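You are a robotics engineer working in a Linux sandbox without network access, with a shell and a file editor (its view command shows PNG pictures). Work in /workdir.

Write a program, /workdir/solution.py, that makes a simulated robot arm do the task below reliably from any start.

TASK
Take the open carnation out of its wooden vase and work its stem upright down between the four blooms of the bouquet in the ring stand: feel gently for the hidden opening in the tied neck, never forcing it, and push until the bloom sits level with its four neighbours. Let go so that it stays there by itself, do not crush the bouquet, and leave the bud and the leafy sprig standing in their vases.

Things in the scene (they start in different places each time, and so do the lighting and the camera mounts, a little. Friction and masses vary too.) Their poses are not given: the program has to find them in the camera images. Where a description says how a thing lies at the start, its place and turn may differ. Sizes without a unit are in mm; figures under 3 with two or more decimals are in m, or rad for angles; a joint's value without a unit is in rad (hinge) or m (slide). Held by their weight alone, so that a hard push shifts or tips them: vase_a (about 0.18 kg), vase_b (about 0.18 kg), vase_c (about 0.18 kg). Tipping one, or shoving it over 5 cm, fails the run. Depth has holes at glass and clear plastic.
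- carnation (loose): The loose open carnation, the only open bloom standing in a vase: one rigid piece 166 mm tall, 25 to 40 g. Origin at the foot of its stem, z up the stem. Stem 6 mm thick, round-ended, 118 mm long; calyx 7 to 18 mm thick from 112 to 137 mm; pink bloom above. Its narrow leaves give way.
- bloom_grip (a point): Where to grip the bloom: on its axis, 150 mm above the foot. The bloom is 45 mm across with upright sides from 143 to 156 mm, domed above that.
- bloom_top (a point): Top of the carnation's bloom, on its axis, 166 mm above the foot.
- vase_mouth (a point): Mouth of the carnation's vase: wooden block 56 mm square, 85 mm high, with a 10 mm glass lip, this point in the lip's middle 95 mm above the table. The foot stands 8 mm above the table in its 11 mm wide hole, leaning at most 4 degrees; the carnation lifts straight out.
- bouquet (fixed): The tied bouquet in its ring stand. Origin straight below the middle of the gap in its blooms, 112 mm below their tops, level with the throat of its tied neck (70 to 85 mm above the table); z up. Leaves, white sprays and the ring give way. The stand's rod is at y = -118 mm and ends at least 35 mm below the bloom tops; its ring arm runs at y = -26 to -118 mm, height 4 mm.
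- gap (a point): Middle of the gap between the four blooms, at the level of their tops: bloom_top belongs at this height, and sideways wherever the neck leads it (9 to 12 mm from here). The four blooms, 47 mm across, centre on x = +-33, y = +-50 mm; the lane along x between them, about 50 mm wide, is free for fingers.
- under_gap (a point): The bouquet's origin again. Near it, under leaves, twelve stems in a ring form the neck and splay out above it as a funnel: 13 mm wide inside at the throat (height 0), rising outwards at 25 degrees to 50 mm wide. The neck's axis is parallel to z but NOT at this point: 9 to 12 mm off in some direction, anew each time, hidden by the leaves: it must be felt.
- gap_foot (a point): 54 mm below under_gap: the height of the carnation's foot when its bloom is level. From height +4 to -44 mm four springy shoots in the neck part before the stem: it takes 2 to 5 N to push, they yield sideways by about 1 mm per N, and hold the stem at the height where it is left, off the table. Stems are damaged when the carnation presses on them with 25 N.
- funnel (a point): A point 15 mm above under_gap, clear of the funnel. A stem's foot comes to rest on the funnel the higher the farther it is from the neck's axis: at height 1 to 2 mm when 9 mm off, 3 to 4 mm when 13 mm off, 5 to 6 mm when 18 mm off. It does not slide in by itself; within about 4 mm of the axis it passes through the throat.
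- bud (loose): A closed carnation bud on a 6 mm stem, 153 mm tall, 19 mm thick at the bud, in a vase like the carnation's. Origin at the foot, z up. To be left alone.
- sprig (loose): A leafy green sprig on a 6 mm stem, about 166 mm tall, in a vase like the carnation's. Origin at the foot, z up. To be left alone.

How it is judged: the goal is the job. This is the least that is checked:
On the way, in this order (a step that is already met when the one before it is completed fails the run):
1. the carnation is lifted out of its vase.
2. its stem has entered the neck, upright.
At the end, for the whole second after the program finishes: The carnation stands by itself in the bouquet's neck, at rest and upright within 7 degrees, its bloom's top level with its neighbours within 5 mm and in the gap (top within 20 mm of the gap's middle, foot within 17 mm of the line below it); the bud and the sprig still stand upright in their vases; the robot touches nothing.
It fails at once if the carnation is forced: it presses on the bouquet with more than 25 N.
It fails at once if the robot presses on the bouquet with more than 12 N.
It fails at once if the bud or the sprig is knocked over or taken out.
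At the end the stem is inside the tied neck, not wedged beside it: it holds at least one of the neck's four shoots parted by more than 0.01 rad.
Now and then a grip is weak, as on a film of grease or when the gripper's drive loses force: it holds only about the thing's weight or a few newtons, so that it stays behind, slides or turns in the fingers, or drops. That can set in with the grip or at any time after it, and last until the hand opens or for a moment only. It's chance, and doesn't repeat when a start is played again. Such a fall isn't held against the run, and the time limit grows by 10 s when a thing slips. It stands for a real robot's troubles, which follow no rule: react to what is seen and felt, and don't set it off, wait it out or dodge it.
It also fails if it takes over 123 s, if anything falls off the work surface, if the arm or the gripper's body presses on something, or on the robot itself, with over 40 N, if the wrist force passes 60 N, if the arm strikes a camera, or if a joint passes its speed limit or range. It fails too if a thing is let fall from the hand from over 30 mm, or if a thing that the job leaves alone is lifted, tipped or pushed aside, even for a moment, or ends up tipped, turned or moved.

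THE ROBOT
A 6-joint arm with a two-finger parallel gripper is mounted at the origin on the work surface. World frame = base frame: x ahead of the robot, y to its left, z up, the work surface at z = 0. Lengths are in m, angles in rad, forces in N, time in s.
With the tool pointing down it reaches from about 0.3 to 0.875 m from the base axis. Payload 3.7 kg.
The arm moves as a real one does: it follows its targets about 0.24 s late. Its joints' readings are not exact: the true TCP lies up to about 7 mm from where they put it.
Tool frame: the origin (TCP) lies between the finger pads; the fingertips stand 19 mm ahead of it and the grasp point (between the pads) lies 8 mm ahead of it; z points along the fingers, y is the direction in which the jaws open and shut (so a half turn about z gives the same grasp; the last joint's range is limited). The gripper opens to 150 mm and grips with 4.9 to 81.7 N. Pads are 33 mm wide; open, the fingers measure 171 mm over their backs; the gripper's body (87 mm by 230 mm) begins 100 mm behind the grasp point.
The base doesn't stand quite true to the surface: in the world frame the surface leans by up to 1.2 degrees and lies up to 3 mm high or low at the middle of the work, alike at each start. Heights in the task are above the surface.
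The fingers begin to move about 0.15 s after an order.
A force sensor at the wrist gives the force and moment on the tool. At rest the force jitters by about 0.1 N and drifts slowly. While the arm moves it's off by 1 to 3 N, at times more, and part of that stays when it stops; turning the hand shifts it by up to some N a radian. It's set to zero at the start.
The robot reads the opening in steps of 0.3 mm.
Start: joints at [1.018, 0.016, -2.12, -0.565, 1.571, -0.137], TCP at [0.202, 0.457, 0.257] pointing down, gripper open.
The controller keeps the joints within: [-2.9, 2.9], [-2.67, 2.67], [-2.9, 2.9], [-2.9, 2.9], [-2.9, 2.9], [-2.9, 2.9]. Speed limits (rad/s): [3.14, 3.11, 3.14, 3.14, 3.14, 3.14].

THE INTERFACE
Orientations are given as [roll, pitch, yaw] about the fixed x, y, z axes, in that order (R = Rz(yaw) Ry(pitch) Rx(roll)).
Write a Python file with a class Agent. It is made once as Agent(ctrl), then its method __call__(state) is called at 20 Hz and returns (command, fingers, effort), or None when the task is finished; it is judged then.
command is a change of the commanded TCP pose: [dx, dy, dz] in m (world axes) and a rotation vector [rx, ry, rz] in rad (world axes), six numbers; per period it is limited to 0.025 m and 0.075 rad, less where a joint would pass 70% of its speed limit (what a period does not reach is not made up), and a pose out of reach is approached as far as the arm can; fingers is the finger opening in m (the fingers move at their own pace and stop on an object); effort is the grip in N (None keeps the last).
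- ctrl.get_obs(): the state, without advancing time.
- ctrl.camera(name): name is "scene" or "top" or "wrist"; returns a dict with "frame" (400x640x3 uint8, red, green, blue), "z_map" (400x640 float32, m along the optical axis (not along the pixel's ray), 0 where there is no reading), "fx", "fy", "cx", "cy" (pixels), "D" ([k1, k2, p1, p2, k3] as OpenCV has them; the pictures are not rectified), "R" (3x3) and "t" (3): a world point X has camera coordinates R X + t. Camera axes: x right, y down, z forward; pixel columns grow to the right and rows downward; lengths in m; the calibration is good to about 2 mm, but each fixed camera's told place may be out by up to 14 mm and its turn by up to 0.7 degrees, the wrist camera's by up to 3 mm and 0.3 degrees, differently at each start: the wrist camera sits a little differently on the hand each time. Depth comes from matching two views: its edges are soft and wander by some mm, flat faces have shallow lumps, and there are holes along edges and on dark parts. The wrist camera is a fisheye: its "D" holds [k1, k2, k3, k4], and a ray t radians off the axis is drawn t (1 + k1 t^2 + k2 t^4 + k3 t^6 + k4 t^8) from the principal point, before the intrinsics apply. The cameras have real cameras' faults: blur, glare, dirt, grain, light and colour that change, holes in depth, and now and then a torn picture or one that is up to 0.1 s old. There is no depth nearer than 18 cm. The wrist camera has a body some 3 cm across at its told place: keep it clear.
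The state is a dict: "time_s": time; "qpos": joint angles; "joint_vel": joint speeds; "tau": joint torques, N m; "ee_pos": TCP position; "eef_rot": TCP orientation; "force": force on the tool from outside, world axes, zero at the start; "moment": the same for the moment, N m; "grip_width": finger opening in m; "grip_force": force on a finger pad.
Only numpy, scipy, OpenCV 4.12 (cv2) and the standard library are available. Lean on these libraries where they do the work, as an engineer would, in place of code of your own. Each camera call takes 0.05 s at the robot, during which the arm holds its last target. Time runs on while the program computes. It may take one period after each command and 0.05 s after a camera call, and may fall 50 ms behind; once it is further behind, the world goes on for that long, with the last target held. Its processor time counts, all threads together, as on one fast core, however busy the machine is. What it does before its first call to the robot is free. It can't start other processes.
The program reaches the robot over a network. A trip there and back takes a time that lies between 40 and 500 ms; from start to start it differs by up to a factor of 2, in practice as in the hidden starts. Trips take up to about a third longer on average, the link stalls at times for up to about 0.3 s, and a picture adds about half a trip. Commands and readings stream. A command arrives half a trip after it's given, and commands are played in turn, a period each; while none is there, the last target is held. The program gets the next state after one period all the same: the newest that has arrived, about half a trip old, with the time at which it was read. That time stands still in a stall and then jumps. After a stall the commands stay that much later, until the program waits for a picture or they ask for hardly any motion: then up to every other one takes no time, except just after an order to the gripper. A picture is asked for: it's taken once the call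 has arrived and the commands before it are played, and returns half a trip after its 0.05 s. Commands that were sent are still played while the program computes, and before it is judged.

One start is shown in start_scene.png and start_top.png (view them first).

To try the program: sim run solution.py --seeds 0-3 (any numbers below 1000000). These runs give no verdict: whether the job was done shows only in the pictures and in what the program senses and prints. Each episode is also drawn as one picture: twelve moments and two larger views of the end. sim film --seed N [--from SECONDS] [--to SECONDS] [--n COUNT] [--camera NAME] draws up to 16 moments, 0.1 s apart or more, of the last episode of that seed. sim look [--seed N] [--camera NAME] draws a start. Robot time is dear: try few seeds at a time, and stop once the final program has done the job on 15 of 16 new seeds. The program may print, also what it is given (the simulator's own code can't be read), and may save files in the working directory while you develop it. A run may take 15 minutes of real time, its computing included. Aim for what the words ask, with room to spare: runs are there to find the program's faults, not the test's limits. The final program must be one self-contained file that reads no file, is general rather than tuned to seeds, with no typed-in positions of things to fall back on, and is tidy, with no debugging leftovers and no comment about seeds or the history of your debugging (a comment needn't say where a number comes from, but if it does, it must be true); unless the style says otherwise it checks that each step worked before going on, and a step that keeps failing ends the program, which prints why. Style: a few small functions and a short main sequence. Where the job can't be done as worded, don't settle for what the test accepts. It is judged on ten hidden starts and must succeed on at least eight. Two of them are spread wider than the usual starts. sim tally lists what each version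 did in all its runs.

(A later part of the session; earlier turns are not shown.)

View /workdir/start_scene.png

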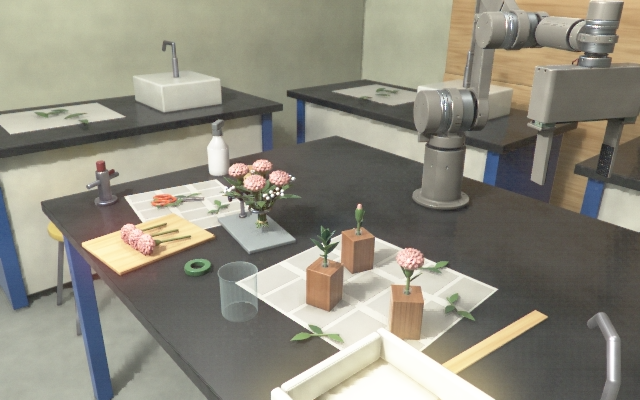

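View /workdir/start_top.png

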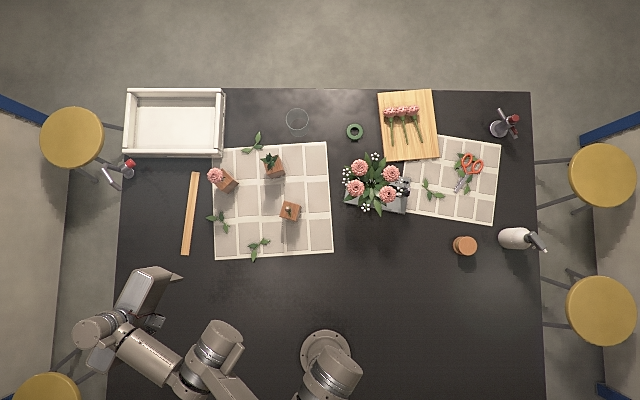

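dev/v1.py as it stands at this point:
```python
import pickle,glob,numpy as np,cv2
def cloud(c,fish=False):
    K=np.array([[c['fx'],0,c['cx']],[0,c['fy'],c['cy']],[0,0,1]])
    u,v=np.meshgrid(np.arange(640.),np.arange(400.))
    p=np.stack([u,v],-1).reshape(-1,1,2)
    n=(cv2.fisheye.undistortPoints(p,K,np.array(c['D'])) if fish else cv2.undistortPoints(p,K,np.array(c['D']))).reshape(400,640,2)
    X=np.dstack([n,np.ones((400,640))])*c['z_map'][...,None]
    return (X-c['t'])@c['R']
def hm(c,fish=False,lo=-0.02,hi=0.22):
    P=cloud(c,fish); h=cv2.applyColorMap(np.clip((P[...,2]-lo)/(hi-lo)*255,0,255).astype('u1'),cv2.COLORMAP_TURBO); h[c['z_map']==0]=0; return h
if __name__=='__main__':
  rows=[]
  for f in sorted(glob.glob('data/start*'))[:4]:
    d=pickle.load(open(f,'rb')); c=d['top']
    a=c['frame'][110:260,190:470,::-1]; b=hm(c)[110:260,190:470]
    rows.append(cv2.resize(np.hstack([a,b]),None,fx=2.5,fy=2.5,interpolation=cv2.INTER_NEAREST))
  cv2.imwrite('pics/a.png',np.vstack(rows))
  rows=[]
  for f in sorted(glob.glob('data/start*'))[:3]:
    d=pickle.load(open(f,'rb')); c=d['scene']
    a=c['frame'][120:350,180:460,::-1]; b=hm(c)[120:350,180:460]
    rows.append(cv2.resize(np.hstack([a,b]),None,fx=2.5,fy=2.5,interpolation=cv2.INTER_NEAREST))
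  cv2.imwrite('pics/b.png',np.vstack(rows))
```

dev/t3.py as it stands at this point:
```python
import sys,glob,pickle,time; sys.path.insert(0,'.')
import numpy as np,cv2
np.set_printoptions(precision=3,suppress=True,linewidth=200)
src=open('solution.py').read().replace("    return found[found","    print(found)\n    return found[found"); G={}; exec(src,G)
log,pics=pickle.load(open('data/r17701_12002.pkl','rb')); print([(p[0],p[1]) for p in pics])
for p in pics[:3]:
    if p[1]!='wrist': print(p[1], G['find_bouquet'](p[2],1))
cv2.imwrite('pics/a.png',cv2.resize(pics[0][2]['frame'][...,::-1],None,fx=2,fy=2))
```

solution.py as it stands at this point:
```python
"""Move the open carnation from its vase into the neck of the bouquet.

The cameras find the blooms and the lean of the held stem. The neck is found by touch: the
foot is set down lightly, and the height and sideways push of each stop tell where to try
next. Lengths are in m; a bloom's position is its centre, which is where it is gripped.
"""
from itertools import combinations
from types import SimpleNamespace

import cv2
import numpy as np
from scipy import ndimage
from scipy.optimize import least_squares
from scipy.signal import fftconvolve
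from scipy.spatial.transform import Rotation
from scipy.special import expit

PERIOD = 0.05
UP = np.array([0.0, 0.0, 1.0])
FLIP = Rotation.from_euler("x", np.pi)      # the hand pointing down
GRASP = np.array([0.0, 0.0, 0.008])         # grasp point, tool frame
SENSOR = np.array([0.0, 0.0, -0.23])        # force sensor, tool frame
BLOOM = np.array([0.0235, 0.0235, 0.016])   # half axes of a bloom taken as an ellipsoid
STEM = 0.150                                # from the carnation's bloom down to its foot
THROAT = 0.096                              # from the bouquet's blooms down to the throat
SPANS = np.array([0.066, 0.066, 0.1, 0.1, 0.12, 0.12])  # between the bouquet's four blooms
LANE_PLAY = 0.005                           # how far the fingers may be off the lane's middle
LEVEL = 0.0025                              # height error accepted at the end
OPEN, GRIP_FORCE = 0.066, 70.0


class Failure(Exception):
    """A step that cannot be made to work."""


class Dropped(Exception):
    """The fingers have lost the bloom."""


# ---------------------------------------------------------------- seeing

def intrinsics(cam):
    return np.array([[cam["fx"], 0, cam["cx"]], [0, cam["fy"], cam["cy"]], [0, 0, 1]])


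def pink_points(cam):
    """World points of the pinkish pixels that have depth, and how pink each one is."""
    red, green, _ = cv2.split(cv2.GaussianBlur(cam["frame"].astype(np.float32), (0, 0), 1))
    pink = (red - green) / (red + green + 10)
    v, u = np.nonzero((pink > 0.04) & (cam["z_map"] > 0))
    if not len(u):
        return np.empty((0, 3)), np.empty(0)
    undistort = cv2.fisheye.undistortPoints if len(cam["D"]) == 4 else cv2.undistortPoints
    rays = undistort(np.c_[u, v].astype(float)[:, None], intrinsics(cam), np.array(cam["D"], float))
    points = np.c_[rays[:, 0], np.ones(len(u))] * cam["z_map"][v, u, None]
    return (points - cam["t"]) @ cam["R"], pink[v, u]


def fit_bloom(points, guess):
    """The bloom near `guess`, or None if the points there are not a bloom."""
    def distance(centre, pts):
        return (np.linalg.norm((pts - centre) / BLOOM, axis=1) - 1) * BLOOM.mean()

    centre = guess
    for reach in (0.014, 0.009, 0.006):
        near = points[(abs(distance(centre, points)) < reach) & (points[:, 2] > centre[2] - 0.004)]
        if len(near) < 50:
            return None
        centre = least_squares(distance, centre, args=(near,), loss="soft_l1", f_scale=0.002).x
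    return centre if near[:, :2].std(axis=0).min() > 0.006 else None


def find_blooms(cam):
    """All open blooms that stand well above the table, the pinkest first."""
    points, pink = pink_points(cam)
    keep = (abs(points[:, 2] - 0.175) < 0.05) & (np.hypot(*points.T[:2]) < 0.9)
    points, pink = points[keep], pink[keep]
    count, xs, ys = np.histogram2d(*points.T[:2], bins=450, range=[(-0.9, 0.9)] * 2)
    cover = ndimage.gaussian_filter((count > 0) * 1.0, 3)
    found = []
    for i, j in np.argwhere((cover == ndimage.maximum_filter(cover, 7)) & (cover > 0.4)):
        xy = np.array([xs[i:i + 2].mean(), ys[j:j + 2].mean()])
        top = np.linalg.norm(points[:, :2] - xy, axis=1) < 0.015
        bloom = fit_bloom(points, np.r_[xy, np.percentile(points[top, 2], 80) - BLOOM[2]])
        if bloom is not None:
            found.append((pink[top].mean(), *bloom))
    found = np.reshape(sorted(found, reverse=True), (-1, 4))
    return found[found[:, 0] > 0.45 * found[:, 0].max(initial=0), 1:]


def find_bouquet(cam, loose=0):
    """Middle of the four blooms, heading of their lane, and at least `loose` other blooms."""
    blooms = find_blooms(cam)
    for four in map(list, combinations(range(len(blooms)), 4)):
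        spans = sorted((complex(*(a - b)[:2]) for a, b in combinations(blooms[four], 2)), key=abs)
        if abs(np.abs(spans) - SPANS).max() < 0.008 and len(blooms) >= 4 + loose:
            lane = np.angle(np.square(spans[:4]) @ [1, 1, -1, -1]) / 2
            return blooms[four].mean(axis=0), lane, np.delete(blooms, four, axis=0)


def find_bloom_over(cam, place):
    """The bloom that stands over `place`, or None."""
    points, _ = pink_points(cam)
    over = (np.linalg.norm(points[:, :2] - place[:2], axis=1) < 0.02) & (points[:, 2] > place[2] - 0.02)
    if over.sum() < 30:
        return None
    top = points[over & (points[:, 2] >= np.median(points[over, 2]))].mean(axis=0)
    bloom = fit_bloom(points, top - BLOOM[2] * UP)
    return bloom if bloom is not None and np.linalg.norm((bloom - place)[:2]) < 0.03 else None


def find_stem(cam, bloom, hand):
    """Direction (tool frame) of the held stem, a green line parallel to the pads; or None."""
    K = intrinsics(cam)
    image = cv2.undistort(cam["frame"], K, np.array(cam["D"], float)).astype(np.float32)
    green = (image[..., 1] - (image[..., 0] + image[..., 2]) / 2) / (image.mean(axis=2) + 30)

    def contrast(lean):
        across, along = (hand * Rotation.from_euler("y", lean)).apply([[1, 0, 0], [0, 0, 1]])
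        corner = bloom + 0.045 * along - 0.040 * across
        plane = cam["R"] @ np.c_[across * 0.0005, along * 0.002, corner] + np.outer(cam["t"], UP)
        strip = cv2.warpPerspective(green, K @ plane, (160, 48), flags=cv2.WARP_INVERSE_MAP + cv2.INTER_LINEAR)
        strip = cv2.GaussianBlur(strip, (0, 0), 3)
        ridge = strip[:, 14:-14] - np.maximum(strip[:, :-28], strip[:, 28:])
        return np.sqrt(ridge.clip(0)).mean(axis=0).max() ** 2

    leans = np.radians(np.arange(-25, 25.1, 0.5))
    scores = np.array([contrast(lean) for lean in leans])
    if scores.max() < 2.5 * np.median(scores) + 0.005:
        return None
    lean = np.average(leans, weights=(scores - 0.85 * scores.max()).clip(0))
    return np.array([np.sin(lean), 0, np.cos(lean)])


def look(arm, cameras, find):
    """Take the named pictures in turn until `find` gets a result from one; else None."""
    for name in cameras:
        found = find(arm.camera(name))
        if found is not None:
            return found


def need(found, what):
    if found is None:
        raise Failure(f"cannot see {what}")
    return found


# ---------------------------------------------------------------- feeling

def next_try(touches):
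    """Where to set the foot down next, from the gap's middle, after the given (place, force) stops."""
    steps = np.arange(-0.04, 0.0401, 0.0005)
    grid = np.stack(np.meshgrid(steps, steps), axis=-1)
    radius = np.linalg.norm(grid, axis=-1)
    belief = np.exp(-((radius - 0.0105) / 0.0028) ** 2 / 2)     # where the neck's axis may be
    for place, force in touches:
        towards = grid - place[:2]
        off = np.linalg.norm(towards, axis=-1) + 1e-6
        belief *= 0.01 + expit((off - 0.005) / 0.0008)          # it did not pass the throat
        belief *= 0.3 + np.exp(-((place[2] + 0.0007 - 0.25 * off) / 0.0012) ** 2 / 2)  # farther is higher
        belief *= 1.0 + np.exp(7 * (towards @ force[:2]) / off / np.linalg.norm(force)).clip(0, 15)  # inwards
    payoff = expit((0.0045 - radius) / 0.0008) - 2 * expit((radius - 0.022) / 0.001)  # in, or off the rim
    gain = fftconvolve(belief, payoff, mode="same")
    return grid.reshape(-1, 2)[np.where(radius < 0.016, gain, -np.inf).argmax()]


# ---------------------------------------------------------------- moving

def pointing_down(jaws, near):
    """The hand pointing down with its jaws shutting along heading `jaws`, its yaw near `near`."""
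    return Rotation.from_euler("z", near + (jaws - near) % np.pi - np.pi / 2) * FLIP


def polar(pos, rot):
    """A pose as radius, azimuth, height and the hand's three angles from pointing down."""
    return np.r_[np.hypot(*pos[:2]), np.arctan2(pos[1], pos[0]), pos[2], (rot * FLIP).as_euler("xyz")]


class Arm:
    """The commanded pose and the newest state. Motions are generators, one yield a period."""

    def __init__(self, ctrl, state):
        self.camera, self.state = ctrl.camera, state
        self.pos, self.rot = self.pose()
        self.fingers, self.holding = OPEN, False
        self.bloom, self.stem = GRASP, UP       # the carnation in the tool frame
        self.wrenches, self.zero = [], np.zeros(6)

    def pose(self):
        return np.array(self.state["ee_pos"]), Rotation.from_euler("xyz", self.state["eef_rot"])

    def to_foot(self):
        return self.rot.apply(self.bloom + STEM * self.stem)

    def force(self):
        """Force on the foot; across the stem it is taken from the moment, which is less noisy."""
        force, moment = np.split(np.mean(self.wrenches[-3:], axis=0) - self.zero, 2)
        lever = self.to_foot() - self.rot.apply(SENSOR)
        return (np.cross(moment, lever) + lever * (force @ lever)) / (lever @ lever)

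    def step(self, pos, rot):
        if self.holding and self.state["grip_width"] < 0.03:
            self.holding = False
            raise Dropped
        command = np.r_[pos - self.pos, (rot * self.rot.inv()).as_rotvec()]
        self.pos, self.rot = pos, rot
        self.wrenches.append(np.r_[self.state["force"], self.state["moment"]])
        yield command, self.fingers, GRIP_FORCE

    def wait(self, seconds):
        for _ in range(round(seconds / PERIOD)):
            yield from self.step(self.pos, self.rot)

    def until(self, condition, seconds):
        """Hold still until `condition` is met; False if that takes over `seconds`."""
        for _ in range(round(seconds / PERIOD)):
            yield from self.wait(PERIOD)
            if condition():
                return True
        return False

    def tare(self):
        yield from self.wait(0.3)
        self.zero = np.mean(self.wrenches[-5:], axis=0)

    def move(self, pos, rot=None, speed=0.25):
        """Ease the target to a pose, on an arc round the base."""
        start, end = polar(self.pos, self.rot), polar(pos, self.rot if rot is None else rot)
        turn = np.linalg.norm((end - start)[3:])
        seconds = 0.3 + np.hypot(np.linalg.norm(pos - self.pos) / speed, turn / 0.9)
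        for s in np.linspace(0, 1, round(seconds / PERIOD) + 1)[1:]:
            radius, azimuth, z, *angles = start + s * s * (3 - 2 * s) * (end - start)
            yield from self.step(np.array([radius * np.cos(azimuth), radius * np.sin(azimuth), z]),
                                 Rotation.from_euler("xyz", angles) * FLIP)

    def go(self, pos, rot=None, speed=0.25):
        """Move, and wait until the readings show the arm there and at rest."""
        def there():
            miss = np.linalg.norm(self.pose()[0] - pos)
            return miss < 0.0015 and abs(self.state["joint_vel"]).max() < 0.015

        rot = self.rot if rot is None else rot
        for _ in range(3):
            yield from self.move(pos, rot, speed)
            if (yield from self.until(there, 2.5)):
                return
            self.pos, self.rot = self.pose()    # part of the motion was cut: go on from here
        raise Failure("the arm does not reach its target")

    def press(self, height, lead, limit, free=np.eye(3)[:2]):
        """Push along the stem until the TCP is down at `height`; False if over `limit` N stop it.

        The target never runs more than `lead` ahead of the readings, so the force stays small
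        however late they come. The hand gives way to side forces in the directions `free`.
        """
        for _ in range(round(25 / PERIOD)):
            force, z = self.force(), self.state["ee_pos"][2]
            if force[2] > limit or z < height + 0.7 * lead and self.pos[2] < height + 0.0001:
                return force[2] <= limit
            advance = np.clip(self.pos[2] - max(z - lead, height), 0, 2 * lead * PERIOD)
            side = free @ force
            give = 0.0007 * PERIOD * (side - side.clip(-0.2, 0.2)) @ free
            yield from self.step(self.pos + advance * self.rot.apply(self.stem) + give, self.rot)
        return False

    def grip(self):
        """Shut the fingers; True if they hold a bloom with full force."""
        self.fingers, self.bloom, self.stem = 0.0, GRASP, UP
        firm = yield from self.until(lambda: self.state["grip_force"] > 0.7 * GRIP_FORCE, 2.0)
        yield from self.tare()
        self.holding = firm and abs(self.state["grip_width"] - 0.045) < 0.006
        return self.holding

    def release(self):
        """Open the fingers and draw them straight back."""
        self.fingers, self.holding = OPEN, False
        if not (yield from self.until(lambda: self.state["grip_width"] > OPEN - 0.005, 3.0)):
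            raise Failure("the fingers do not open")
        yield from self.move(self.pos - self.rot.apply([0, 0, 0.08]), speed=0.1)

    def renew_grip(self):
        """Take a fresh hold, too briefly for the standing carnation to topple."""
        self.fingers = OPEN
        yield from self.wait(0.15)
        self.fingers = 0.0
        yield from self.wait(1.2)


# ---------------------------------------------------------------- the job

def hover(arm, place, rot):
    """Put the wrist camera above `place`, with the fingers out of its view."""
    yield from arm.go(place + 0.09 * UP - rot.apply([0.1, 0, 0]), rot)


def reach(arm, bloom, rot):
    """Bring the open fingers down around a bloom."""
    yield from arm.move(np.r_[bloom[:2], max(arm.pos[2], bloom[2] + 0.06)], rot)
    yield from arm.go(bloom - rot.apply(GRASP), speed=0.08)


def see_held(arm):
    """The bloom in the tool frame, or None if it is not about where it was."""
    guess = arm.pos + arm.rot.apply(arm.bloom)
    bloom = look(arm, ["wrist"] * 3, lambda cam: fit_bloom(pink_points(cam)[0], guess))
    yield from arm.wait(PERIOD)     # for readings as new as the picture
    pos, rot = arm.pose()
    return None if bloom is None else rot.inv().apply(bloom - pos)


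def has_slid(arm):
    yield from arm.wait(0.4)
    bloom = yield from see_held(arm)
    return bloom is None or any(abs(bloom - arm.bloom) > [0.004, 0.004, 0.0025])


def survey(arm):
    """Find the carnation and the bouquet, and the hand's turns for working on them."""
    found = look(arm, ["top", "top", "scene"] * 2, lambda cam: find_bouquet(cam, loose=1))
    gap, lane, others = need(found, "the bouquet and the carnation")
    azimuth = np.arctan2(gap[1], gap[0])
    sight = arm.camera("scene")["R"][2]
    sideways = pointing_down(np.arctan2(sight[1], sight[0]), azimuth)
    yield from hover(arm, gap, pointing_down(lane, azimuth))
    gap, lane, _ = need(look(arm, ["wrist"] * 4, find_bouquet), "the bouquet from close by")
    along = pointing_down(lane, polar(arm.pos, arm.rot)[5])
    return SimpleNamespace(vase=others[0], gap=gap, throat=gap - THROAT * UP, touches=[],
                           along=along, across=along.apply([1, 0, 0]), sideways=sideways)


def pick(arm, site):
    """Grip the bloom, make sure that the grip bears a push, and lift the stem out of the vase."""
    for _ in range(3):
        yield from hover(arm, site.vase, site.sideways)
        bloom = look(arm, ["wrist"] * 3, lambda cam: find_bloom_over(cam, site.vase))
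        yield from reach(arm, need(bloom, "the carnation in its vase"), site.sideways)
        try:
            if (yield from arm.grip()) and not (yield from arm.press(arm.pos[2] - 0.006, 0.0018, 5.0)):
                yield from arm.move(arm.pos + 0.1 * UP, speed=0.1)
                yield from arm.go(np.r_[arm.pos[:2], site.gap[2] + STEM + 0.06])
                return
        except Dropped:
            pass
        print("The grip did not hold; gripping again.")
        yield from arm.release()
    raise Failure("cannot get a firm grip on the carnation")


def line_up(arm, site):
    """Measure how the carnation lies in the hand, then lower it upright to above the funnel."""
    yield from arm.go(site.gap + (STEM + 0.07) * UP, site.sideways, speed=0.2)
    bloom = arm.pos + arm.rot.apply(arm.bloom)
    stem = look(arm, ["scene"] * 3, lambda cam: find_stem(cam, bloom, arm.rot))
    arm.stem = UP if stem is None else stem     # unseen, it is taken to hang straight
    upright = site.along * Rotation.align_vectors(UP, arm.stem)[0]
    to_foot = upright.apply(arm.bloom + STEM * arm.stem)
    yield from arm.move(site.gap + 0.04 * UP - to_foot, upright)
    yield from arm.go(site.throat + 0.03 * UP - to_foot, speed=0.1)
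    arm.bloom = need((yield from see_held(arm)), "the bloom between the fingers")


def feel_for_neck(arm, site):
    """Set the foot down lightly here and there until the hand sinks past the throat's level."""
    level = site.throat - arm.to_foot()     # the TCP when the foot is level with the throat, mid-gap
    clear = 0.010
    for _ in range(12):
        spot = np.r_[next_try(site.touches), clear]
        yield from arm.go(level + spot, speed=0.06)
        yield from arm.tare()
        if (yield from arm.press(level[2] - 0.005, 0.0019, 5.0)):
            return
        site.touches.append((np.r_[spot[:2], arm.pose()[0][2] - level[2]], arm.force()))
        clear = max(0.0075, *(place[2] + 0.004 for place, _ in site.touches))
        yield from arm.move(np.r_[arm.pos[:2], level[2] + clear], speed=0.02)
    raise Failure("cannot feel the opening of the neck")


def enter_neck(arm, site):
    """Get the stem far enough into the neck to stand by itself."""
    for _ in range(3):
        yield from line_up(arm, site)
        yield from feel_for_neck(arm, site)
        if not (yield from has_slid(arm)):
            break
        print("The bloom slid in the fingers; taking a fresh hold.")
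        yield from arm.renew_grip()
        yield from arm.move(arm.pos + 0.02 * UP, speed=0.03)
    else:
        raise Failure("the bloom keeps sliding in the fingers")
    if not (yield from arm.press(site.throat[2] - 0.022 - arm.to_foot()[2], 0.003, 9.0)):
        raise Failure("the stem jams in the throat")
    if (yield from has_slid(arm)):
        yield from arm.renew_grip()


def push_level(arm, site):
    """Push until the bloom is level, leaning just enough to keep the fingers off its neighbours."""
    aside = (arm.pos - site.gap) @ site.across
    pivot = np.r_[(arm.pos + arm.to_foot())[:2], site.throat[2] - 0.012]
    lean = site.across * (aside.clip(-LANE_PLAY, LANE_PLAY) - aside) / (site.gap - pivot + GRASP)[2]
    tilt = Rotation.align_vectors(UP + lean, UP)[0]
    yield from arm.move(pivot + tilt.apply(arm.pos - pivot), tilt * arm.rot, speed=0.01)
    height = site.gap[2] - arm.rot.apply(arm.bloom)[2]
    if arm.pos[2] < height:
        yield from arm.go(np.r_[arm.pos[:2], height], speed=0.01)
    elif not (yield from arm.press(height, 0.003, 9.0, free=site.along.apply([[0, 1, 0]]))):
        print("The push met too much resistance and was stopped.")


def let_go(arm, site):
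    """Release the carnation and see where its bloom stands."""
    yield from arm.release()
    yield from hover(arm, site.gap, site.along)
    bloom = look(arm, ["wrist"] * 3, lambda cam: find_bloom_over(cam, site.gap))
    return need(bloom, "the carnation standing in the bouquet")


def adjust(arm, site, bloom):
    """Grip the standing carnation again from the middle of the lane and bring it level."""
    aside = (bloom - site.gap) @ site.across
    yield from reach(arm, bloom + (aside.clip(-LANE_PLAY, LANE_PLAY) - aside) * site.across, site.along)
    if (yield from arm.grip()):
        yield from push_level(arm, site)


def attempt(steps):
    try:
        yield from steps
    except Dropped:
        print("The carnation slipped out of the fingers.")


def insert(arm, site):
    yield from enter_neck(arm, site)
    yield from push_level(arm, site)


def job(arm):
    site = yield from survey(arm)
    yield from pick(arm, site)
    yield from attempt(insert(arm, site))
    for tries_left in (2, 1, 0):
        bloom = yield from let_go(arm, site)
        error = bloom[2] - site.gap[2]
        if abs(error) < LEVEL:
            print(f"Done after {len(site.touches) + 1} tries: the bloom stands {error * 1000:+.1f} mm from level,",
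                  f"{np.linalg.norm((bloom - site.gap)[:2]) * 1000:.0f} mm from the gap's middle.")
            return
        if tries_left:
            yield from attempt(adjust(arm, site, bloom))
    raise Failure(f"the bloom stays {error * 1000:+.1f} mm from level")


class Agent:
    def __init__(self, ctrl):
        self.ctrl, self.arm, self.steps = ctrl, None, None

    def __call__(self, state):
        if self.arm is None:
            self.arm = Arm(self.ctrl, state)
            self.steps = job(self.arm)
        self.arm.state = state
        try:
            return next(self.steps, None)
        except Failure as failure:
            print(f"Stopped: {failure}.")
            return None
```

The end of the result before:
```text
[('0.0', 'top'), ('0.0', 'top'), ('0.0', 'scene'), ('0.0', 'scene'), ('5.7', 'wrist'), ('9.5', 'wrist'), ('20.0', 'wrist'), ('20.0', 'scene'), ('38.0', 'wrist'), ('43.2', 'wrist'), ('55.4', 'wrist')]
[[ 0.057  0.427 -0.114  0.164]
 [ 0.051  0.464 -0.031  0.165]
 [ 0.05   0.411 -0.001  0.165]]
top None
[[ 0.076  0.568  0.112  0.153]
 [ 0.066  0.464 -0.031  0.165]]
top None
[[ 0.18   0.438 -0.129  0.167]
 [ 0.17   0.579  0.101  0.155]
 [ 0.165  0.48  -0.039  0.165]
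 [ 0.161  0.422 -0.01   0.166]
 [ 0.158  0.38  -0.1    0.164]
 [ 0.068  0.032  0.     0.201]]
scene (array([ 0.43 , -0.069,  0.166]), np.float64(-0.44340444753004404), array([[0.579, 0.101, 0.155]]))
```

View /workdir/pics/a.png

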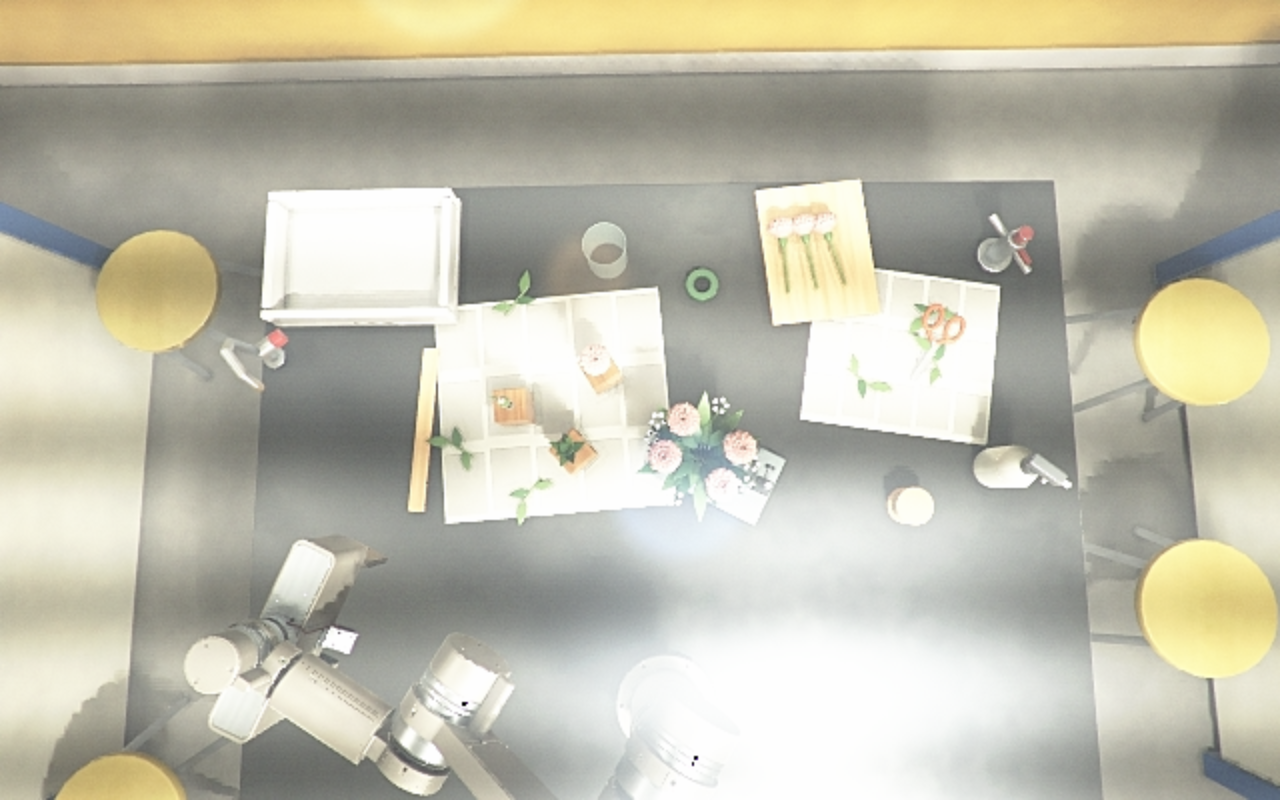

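```bash
cd /workdir; python3 - <<'E'
s=open('/workdir/solution.py').read()
def rep(a,b):
    global s
    assert s.count(a)==1,a
    s=s.replace(a,b)
rep('''"""World points of the pinkish pixels that have depth, and how pink each one is."""''','''"""World points of the pinkish or burnt-out pixels that have depth, and how pink each is."""''')
rep('''np.nonzero((pink > 0.04) & (cam["z_map"] > 0))''','''np.nonzero(((pink > 0.025) | (red > 235)) & (cam["z_map"] > 0))''')
rep('''"""All open blooms that stand well above the table, the pinkest first."""''','''"""The open blooms that stand well above the table and their pinkness, the pinkest first."""''')
rep('''    return found[found[:, 0] > 0.45 * found[:, 0].max(initial=0), 1:]
''','''    return found[:, 1:], found[:, 0]
''')
a=s.index("def find_bouquet"); b=s.index("def find_bloom_over")
s=s[:a]+'''def find_bouquet(cam, loose=0):
    """Middle of the four blooms, heading of their lane, and at least `loose` other blooms; or None."""
    blooms, pink = find_blooms(cam)
    for four in map(list, combinations(range(len(blooms)), 4)):
        spans = sorted((complex(*(a - b)[:2]) for a, b in combinations(blooms[four], 2)), key=abs)
        if abs(np.abs(spans) - SPANS).max() < 0.008:
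            lane = np.angle(np.square(spans[:4]) @ [1, 1, -1, -1]) / 2
            others = np.delete(blooms, four, axis=0)[np.delete(pink, four) > 0.55 * pink[four].mean()]
            return (blooms[four].mean(axis=0), lane, others) if len(others) >= loose else None


'''+s[b:]
open('/workdir/solution.py','w').write(s)
E
cat > dev/t4.py <<'E'
import sys,glob,pickle,time; sys.path.insert(0,'.')
from solution import *
np.set_printoptions(precision=1,suppress=True,linewidth=200)
mods={'orig':lambda f:f,'x1.8':lambda f:f*1.8,'veil':lambda f:f*.7+90,'dark':lambda f:f*.35,'warm':lambda f:f*[1.12,1,.85],'cool':lambda f:f*[.9,1,1.12]}
def mod(c,m): return dict(c,frame=np.clip(mods[m](c['frame'].astype(float)),0,255).astype('u1'))
from collections import defaultdict
R=defaultdict(list); tm=0
for f in sorted(glob.glob('data/r1*'))[2:]:
    log,pics=pickle.load(open(f,'rb')); W=[p for p in pics if p[1]=='wrist']
    gap=find_bouquet(W[0][2])[0]; car=find_blooms(W[1][2])[0]; car=car[np.argmax(car[:,1])]
    top=pics[0][2]; scene=[p for p in pics if p[1]=='scene'][0][2]
    st=W[2][3]; g=st['ee_pos']+Rotation.from_euler('xyz',st['eef_rot']).apply(GRASP); held=fit_bloom(pink_points(W[2][2])[0],g)
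    fin=find_bloom_over(W[-1][2],gap); c0=find_bloom_over(W[1][2],car)
    e=lambda a,b:np.nan if a is None else np.linalg.norm(a-b)*1e3
    for m in mods:
        for n,c in(('top',top),('scene',scene)):
            t=time.process_time(); r=find_bouquet(mod(c,m),1); tm=max(tm,time.process_time()-t); R[n,m].append(np.nan if r is None else max(e(r[0],gap),e(r[2][0],car)))
        r=find_bouquet(mod(W[0][2],m)); R['gap',m].append(e(r and r[0],gap))
        R['car',m].append(e(find_bloom_over(mod(W[1][2],m),car+[.012,.012,-.012]),c0))
        R['held',m].append(e(fit_bloom(pink_points(mod(W[2][2],m))[0],g),held))
        R['fin',m].append(e(find_bloom_over(mod(W[-1][2],m),gap),fin))
    R['heldabs','z'].append((held-g)[2]*1e3); R['finabs','z'].append((fin-gap)[2]*1e3)
for k in sorted(R): print(k,np.array(R[k]))
print(tm)
E
python3 dev/t4.py
```

```text
('car', 'cool') [0.  0.  0.  0.  0.2 0.2 0.  0.1 0.  0.  0.  0. ]
('car', 'dark') [0. 0. 0. 0. 0. 0. 0. 0. 0. 0. 0. 0.]
('car', 'orig') [0. 0. 0. 0. 0. 0. 0. 0. 0. 0. 0. 0.]
('car', 'veil') [0.  0.  0.  0.  0.  0.1 0.  0.  0.  0.  0.  0. ]
('car', 'warm') [0. 0. 0. 0. 0. 0. 0. 0. 0. 0. 0. 0.]
('car', 'x1.8') [0. 0. 0. 0. 0. 0. 0. 0. 0. 0. 0. 0.]
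('fin', 'cool') [0.1 0.  0.  0.  0.  0.1 0.  0.1 0.  0.  0.  0. ]
('fin', 'dark') [0. 0. 0. 0. 0. 0. 0. 0. 0. 0. 0. 0.]
('fin', 'orig') [0. 0. 0. 0. 0. 0. 0. 0. 0. 0. 0. 0.]
('fin', 'veil') [0.  0.  0.  0.  0.  0.1 0.  0.  0.  0.  0.  0. ]
('fin', 'warm') [0. 0. 0. 0. 0. 0. 0. 0. 0. 0. 0. 0.]
('fin', 'x1.8') [0. 0. 0. 0. 0. 0. 0. 0. 0. 0. 0. 0.]
('finabs', 'z') [-1.4 -1.7 -1.4 -1.1 -1.6 -1.9 -0.5  0.1 -0.3  0.1 -0.4 -1.3]
('gap', 'cool') [0.2 0.  0.1 0.  0.2 0.1 0.  0.1 0.1 nan 0.  1.5]
('gap', 'dark') [0.  0.  0.  0.  0.  0.  0.  0.  0.  0.4 0.  0.5]
('gap', 'orig') [0. 0. 0. 0. 0. 0. 0. 0. 0. 0. 0. 0.]
('gap', 'veil') [0. 0. 0. 0. 0. 0. 0. 0. 0. 0. 0. 0.]
('gap', 'warm') [0. 0. 0. 0. 0. 0. 0. 0. 0. 0. 0. 0.]
('gap', 'x1.8') [0. 0. 0. 0. 0. 0. 0. 0. 0. 0. 0. 0.]
('held', 'cool') [0.2 0.1 0.  0.  0.1 0.1 0.1 0.1 0.1 0.1 0.  0. ]
('held', 'dark') [0. 0. 0. 0. 0. 0. 0. 0. 0. 0. 0. 0.]
('held', 'orig') [0. 0. 0. 0. 0. 0. 0. 0. 0. 0. 0. 0.]
('held', 'veil') [0.1 0.1 0.1 0.1 0.1 0.3 0.2 0.1 0.  0.1 0.1 0. ]
('held', 'warm') [0.3 0.  0.  0.  0.  0.  0.  0.  0.  0.  0.  0. ]
('held', 'x1.8') [0. 0. 0. 0. 0. 0. 0. 0. 0. 0. 0. 0.]
('heldabs', 'z') [-0.2 -0.1  0.2  0.1  0.   0.1  0.2 -0.1  0.2 -1.4  0.4 -0.1]
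('scene', 'cool') [ nan  9.1 18.7 20.2 13.8 13.2  nan 14.9 17.6 16.8 11.6 16.2]
('scene', 'dark') [ nan  9.1 18.7 20.1 13.9 13.2  nan 14.9 17.6 16.8 11.6 16.2]
('scene', 'orig') [ nan  9.1 18.7 20.1 13.9 13.2  nan 14.9 17.6 16.8 11.6 16.2]
('scene', 'veil') [ nan  9.1 18.7 20.1 13.9 13.2  nan 14.9 17.6 16.8 11.6 16.2]
('scene', 'warm') [ nan  9.1 18.7 20.1 13.9 13.2  nan 14.9 17.6 16.8 11.6 16.2]
('scene', 'x1.8') [  nan 414.5  18.7 627.7  13.9 485.9   nan  14.9  17.5  16.8  11.6 497.9]
('top', 'cool') [18.7 14.9 13.   9.8  9.1  8.1 19.7  nan  6.6  nan 11.5 23.2]
('top', 'dark') [18.7 14.9 12.9 10.1  9.1  8.1 19.7 12.1  6.5  nan 11.5 23.2]
('top', 'orig') [18.7 14.9 12.9 10.1  9.1  8.1 19.7 11.7  6.5  nan 11.5 23.2]
('top', 'veil') [18.7 14.9 12.9 10.1  9.1  8.1 19.7 11.8  6.5  nan 11.5 23.2]
('top', 'warm') [ 18.7  14.9  12.9  10.1   9.1   8.1  19.7 652.1   6.5 739.2  11.5  23.2]
('top', 'x1.8') [ 18.8   nan  12.9   nan   9.1   8.2  19.7 652.6   6.6   nan 794.5 779.8]
0.6906792589999924
```

```bash
cd /workdir; cat > dev/t5.py <<'E'
import sys,glob,pickle,time; sys.path.insert(0,'.')
from solution import *
np.set_printoptions(precision=3,suppress=True,linewidth=200)
mods={'orig':lambda f:f,'x1.8':lambda f:f*1.8,'warm':lambda f:f*[1.12,1,.85]}
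def mod(c,m): return dict(c,frame=np.clip(mods[m](c['frame'].astype(float)),0,255).astype('u1'))
T={};F=[]
for f in sorted(glob.glob('data/r1*'))[2:]:
    log,pics=pickle.load(open(f,'rb')); W=[p for p in pics if p[1]=='wrist']
    gap=find_bouquet(W[0][2])[0]; car=find_blooms(W[1][2])[0]; car=car[np.argmax(car[:,1])]
    for n,c in(('top',pics[0][2]),('scene',[p for p in pics if p[1]=='scene'][0][2])):
      for m in mods:
        cc=mod(c,m); P,_=pink_points(cc); B,pk=find_blooms(cc)
        for b,k in zip(B,pk):
            if np.linalg.norm(b-gap)<.09: continue
            d=(np.linalg.norm((P-b)/BLOOM,axis=1)-1)*BLOOM.mean(); near=(abs(d)<.006)&(P[:,2]>b[2]-.004)
            al=(np.linalg.norm((P-b)[:,:2],axis=1)<.04)&(P[:,2]>b[2]-.004)
            vase=((np.linalg.norm((P-b)[:,:2],axis=1)<.04)&(abs(P[:,2]-b[2]+.073)<.005)).sum()
            row=np.r_[b,k,near.sum(),d[near].std()*1e3,near.sum()/al.sum(),vase]
            if np.linalg.norm(b-car)<.035: T.setdefault(n,[]).append(row)
            elif np.hypot(*b[:2])>.3: print(n,m,row)
for n in T: print(n,np.min(T[n],0),np.max(T[n],0),sep='\n')
E
python3 dev/t5.py
```

```text
top x1.8 [ 0.481 -0.593  0.186  0.019 52.     3.042  0.852 16.   ]
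top warm [ 0.488 -0.59   0.187  0.078 62.     3.027  0.713 29.   ]
top warm [  0.428  -0.61    0.187   0.058 106.      3.27    0.741  41.   ]
scene orig [  0.557   0.693   0.167   0.051 180.      2.414   0.645   8.   ]
scene x1.8 [  0.557   0.693   0.167   0.048 176.      2.352   0.633   8.   ]
scene warm [  0.557   0.693   0.167   0.103 180.      2.414   0.643   9.   ]
top x1.8 [ 0.458 -0.571  0.157  0.016 79.     3.293  0.675 16.   ]
top warm [ 0.459 -0.571  0.157  0.074 93.     3.499  0.674 20.   ]
scene orig [  0.554   0.691   0.186   0.033 142.      2.462   0.724   0.   ]
scene x1.8 [  0.554   0.691   0.186   0.021 168.      2.488   0.664   0.   ]
scene warm [  0.554   0.69    0.186   0.068 173.      2.556   0.66    3.   ]
top warm [ 0.461 -0.617  0.167  0.039 86.     3.227  0.656 26.   ]
scene orig [  0.561   0.684   0.181   0.053 133.      2.386   0.652   7.   ]
scene x1.8 [  0.563   0.684   0.18    0.035 169.      2.381   0.643   4.   ]
scene warm [  0.561   0.685   0.181   0.096 185.      2.301   0.67    7.   ]
top orig [  0.447  -0.604   0.177   0.047 107.      3.001   0.856  39.   ]
top x1.8 [  0.447  -0.604   0.177   0.024 105.      2.952   0.847  40.   ]
top warm [  0.447  -0.604   0.177   0.092 107.      3.001   0.843  39.   ]
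top warm [ 0.433 -0.636  0.176  0.076 90.     3.263  0.698 58.   ]
top orig [ 0.572  0.655  0.179  0.034 55.     2.608  0.714  0.   ]
top x1.8 [ 0.409 -0.572  0.181  0.02  66.     3.011  0.641 40.   ]
top warm [ 0.573  0.656  0.179  0.083 63.     2.864  0.67   0.   ]
top warm [ 0.408 -0.572  0.181  0.079 88.     3.092  0.682 42.   ]
top orig [ 0.473 -0.611  0.176  0.03  67.     2.628  0.593 39.   ]
top x1.8 [  0.468  -0.61    0.175   0.004 100.      3.127   0.671  40.   ]
top warm [  0.467  -0.609   0.175   0.064 100.      3.136   0.654  41.   ]
scene orig [  0.549   0.697   0.169   0.05  165.      2.435   0.682   3.   ]
scene x1.8 [  0.549   0.697   0.169   0.052 164.      2.433   0.675   3.   ]
scene warm [  0.549   0.697   0.169   0.098 167.      2.451   0.668   3.   ]
top orig [ 0.469 -0.639  0.167  0.055 79.     3.196  0.767 24.   ]
top x1.8 [ 0.469 -0.639  0.167  0.024 79.     3.196  0.767 23.   ]
top warm [ 0.469 -0.639  0.167  0.106 79.     3.196  0.767 24.   ]
top x1.8 [  0.393  -0.598   0.175  -0.    112.      2.995   0.778  19.   ]
top warm [  0.393  -0.598   0.175   0.04  112.      2.995   0.778  17.   ]
scene orig [  0.557   0.685   0.173   0.038 153.      2.714   0.63    3.   ]
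scene x1.8 [  0.558   0.685   0.172   0.02  186.      2.743   0.61    4.   ]
scene warm [  0.558   0.685   0.172   0.068 186.      2.743   0.61    4.   ]
top orig [ 0.465 -0.587  0.163  0.049 69.     2.894  0.758 25.   ]
top x1.8 [ 0.466 -0.586  0.164  0.041 74.     2.873  0.74  29.   ]
top warm [ 0.465 -0.586  0.164  0.076 85.     3.17   0.794 28.   ]
scene x1.8 [  0.569   0.677   0.156   0.007 155.      2.782   0.572   0.   ]
scene warm [  0.553   0.694   0.163   0.057 159.      2.407   0.665   1.   ]
top orig [ 0.44  -0.593  0.176  0.04  83.     2.796  0.735 32.   ]
top x1.8 [ 0.44  -0.593  0.176  0.036 83.     2.796  0.741 28.   ]
top warm [ 0.438 -0.595  0.178  0.091 91.     3.169  0.728 38.   ]
scene x1.8 [  0.566   0.681   0.164   0.004 115.      2.73    0.537   0.   ]
scene warm [  0.549   0.697   0.169   0.055 145.      2.597   0.668   2.   ]
top
[ 0.472  0.04   0.14   0.    74.     2.354  0.925 34.   ]
[  0.693   0.273   0.165   0.264 157.      2.808   1.     86.   ]
scene
[  0.46    0.035   0.141   0.01  141.      1.458   0.922 196.   ]
[  0.68    0.281   0.166   0.23  319.      2.155   0.995 436.   ]
```

```bash
cd /workdir; python3 - <<'E'
s=open('/workdir/solution.py').read()
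def rep(a,b):
    global s
    assert s.count(a)==1,a
    s=s.replace(a,b)
a=s.index("def fit_bloom"); b=s.index("def find_bloom_over")
s=s[:a]+'''def off_bloom(centre, points):
    """Roughly how far the points lie outside a bloom at `centre`."""
    return (np.linalg.norm((points - centre) / BLOOM, axis=1) - 1) * BLOOM.mean()


def fit_bloom(points, centre):
    """The bloom near `centre`, or None if the points there are not a bloom."""
    for band in (0.014, 0.009, 0.006):
        near = points[(abs(off_bloom(centre, points)) < band) & (points[:, 2] > centre[2] - 0.004)]
        if len(near) < 50:
            return None
        centre = least_squares(off_bloom, centre, args=(near,), loss="soft_l1", f_scale=0.002).x
    return centre if near[:, :2].std(axis=0).min() > 0.006 else None


def find_blooms(cam):
    """Blooms that stand well above the table and their scores for shape and colour, best first."""
    points, pink = pink_points(cam)
    keep = (abs(points[:, 2] - 0.175) < 0.05) & (abs(np.hypot(*points.T[:2]) - 0.575) < 0.3)
    points, pink = points[keep], pink[keep]
    count, xs, ys = np.histogram2d(*points.T[:2], bins=450, range=[(-0.9, 0.9)] * 2)
    cover = ndimage.gaussian_filter((count > 0) * 1.0, 3)
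    found = []
    for i, j in np.argwhere((cover == ndimage.maximum_filter(cover, 7)) & (cover > 0.4)):
        xy = np.array([xs[i:i + 2].mean(), ys[j:j + 2].mean()])
        apart = np.linalg.norm(points[:, :2] - xy, axis=1)
        bloom = fit_bloom(points, np.r_[xy, np.percentile(points[apart < 0.015, 2], 80) - BLOOM[2]])
        if bloom is not None:
            around = points[(apart < 0.04) & (points[:, 2] > bloom[2] - 0.004)]
            found.append((np.mean(abs(off_bloom(bloom, around)) < 0.006) + pink[apart < 0.015].mean(), *bloom))
    found = np.reshape(sorted(found, reverse=True), (-1, 4))
    return found[:, 1:], found[:, 0]


def find_bouquet(cam, loose=0):
    """Middle of the four blooms, heading of their lane, and at least `loose` other blooms; or None."""
    blooms, scores = find_blooms(cam)
    for four in map(list, combinations(range(len(blooms)), 4)):
        spans = sorted((complex(*(a - b)[:2]) for a, b in combinations(blooms[four], 2)), key=abs)
        if abs(np.abs(spans) - SPANS).max() < 0.008:
            gap = blooms[four].mean(axis=0)
            lane = np.angle(np.square(spans[:4]) @ [1, 1, -1, -1]) / 2
            others = blooms[(scores > 0.95) & (np.linalg.norm(blooms - gap, axis=1) > 0.09)]
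            return (gap, lane, others) if len(others) >= loose else None


'''+s[b:]
open('/workdir/solution.py','w').write(s)
E
python3 dev/t4.py | grep -E "top|scene|gap|^0"; python3 - <<'E'
import sys,glob,pickle; sys.path.insert(0,'/workdir')
from solution import *
for f in sorted(glob.glob('/workdir/data/start*')):
    d=pickle.load(open(f,'rb')); print([ (find_blooms(d[n])[1].round(2).tolist(), find_bouquet(d[n],1) is not None) for n in('top','scene')])
E
```

```text
('gap', 'cool') [0.2 0.  0.1 0.  0.2 0.1 0.  0.1 0.1 nan 0.  1.5]
('gap', 'dark') [0.  0.  0.  0.  0.  0.  0.  0.  0.  0.4 0.  0.5]
('gap', 'orig') [0. 0. 0. 0. 0. 0. 0. 0. 0. 0. 0. 0.]
('gap', 'veil') [0. 0. 0. 0. 0. 0. 0. 0. 0. 0. 0. 0.]
('gap', 'warm') [0. 0. 0. 0. 0. 0. 0. 0. 0. 0. 0. 0.]
('gap', 'x1.8') [0. 0. 0. 0. 0. 0. 0. 0. 0. 0. 0. 0.]
('scene', 'cool') [ nan  9.1 18.7 20.2 13.8 13.2  nan 14.9 17.6 16.8 11.6 16.2]
('scene', 'dark') [ nan  9.1 18.7 20.1 13.9 13.2  nan 14.9 17.6 16.8 11.6 16.2]
('scene', 'orig') [ nan  9.1 18.7 20.1 13.9 13.2  nan 14.9 17.6 16.8 11.6 16.2]
('scene', 'veil') [ nan  9.1 18.7 20.1 13.9 13.2  nan 14.9 17.6 16.8 11.6 16.2]
('scene', 'warm') [ nan  9.1 18.7 20.1 13.9 13.2  nan 14.9 17.6 16.8 11.6 16.2]
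('scene', 'x1.8') [ nan  9.1 18.7 20.1 13.9 13.2  nan 14.9 17.5 16.8 11.6 16.2]
('top', 'cool') [18.7 14.9 13.   9.8  9.1  8.1 19.7  nan  6.6  nan 11.5 23.2]
('top', 'dark') [18.7 14.9 12.9 10.1  9.1  8.1 19.7 12.1  6.5  nan 11.5 23.2]
('top', 'orig') [18.7 14.9 12.9 10.1  9.1  8.1 19.7 11.7  6.5 12.5 11.5 23.2]
('top', 'veil') [18.7 14.9 12.9 10.1  9.1  8.1 19.7 11.8  6.5  nan 11.5 23.2]
('top', 'warm') [18.7 14.9 12.9 10.1  9.1  8.1 19.7 11.8  6.5 12.7 11.5 23.2]
('top', 'x1.8') [18.8 14.9 12.9 10.1  9.1  8.2 19.7 11.9  6.6  nan 11.5 23.2]
0.7274586430000056
[([1.09, 1.09, 1.09, 1.07, 1.07], True), ([1.12, 1.08, 1.07, 0.95, 0.95], True)]
[([1.14, 1.14, 1.1, 1.1, 1.09], True), ([1.11, 1.09, 1.08, 1.03, 1.02], True)]
[([1.16, 1.15, 1.13, 1.13, 1.12], True), ([1.11, 1.1, 1.09, 0.98, 0.95], False)]
[([1.13, 1.11, 1.09, 1.08, 1.05], True), ([1.11, 1.09, 1.09, 1.02, 1.01], True)]
[([1.15, 1.14, 1.13, 1.11, 1.1], True), ([1.13, 1.12, 1.12, 1.09, 1.08], True)]
[([1.09, 1.09, 1.08, 1.07, 1.04], True), ([1.11, 1.11, 1.08, 1.08, 1.01], True)]
```

```bash
cd /workdir; sed -i 's/((pink > 0.025) | (red > 235))/((pink > 0) | (red > 235))/; s/World points of the pinkish or burnt-out pixels/World points of the reddish or burnt-out pixels/' solution.py; python3 dev/t4.py | grep -vE "dark|veil"
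```

```text
('car', 'cool') [0.  0.  0.  0.  0.  0.1 0.  0.  0.  0.  0.  0. ]
('car', 'orig') [0. 0. 0. 0. 0. 0. 0. 0. 0. 0. 0. 0.]
('car', 'warm') [0. 0. 0. 0. 0. 0. 0. 0. 0. 0. 0. 0.]
('car', 'x1.8') [0. 0. 0. 0. 0. 0. 0. 0. 0. 0. 0. 0.]
('fin', 'cool') [0. 0. 0. 0. 0. 0. 0. 0. 0. 0. 0. 0.]
('fin', 'orig') [0. 0. 0. 0. 0. 0. 0. 0. 0. 0. 0. 0.]
('fin', 'warm') [0. 0. 0. 0. 0. 0. 0. 0. 0. 0. 0. 0.]
('fin', 'x1.8') [0. 0. 0. 0. 0. 0. 0. 0. 0. 0. 0. 0.]
('finabs', 'z') [-1.4 -1.7 -1.4 -1.1 -1.6 -1.9 -0.5  0.1 -0.3  0.1 -0.4 -1.3]
('gap', 'cool') [0.1 0.  0.  0.  0.  0.  0.  0.  0.  nan 0.  1. ]
('gap', 'orig') [0. 0. 0. 0. 0. 0. 0. 0. 0. 0. 0. 0.]
('gap', 'warm') [0. 0. 0. 0. 0. 0. 0. 0. 0. 0. 0. 0.]
('gap', 'x1.8') [0. 0. 0. 0. 0. 0. 0. 0. 0. 0. 0. 0.]
('held', 'cool') [0.3 0.  0.  0.  0.  0.1 0.1 0.  0.1 0.  0.  0. ]
('held', 'orig') [0. 0. 0. 0. 0. 0. 0. 0. 0. 0. 0. 0.]
('held', 'warm') [0.1 0.  0.  0.  0.  0.1 0.  0.  0.  0.  0.  0. ]
('held', 'x1.8') [0. 0. 0. 0. 0. 0. 0. 0. 0. 0. 0. 0.]
('heldabs', 'z') [-0.2 -0.1  0.2  0.1  0.   0.1  0.2 -0.1  0.2 -1.4  0.4 -0.1]
('scene', 'cool') [ nan  9.1 18.7 20.1 13.9 13.2  nan 14.9 17.6 16.8 11.6 16.2]
('scene', 'orig') [ nan  9.1 18.7 20.1 13.9 13.2  nan 14.9 17.6 16.8 11.6 16.2]
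('scene', 'warm') [ nan  9.1 18.7 20.1 13.9 13.2  nan 14.9 17.6 16.8 11.6 16.2]
('scene', 'x1.8') [ nan  9.1 18.7 20.1 13.9 13.2  nan 14.9 17.6 16.8 11.6 16.2]
('top', 'cool') [18.7 14.9 12.9 10.1  9.1  8.1 19.7  nan  6.5  nan 11.5 23.2]
('top', 'orig') [18.7 14.9 12.9 10.1  9.1  8.1 19.7 11.9  6.5  nan 11.5 23.2]
('top', 'warm') [18.7 14.9 12.9 10.1  9.1  8.1  nan 11.9  6.5 12.7 11.5 23.2]
('top', 'x1.8') [18.7 14.9 12.9 10.1  9.1  8.1 19.7 11.8  6.5  nan 11.5 23.2]
0.6791707299999956
```

```bash
cd /workdir; cat > dev/t3.py <<'E'
import sys,glob,pickle,time; sys.path.insert(0,'.'); sys.path.insert(0,'dev')
from solution import *
from v1 import hm
np.set_printoptions(precision=3,suppress=True,linewidth=200)
T=[]
for f in ('data/r17701_12002.pkl','data/r17891_16603.pkl'):
    log,pics=pickle.load(open(f,'rb')); c=[p for p in pics if p[1]=='wrist'][0][2]
    print(find_blooms(c)); print(find_blooms(pics[0][2]))
    T.append(cv2.resize(np.hstack([c['frame'][100:280,220:420,::-1],hm(c,True,.05,.22)[100:280,220:420]]),None,fx=3,fy=3))
cv2.imwrite('pics/a.png',np.vstack(T))
E
python3 dev/t3.py
```

View /workdir/pics/a.png

```text
(array([[ 0.48 , -0.027,  0.163],
       [ 0.423,  0.001,  0.163],
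       [ 0.437, -0.114,  0.164],
       [ 0.579,  0.115,  0.153],
       [ 0.38 , -0.086,  0.163]]), array([1.166, 1.125, 1.116, 1.058, 1.022]))
(array([[ 0.426, -0.116,  0.164],
       [ 0.412, -0.001,  0.165],
       [ 0.467, -0.03 ,  0.165],
       [ 0.571,  0.112,  0.152],
       [ 0.366, -0.085,  0.167]]), array([1.034, 1.018, 1.009, 0.944, 0.936]))
(array([[ 0.518, -0.166,  0.176],
       [ 0.482,  0.186,  0.155],
       [ 0.539, -0.072,  0.176],
       [ 0.478, -0.058,  0.175],
       [ 0.455, -0.152,  0.176]]), array([1.084, 1.083, 1.082, 1.076, 1.071]))
(array([[ 0.551, -0.064,  0.18 ],
       [ 0.532, -0.16 ,  0.18 ],
       [ 0.468, -0.144,  0.179],
       [ 0.501,  0.194,  0.159],
       [ 0.491, -0.05 ,  0.178],
       [ 0.438, -0.595,  0.178]]), array([1.151, 1.15 , 1.141, 1.114, 1.103, 0.761]))
```

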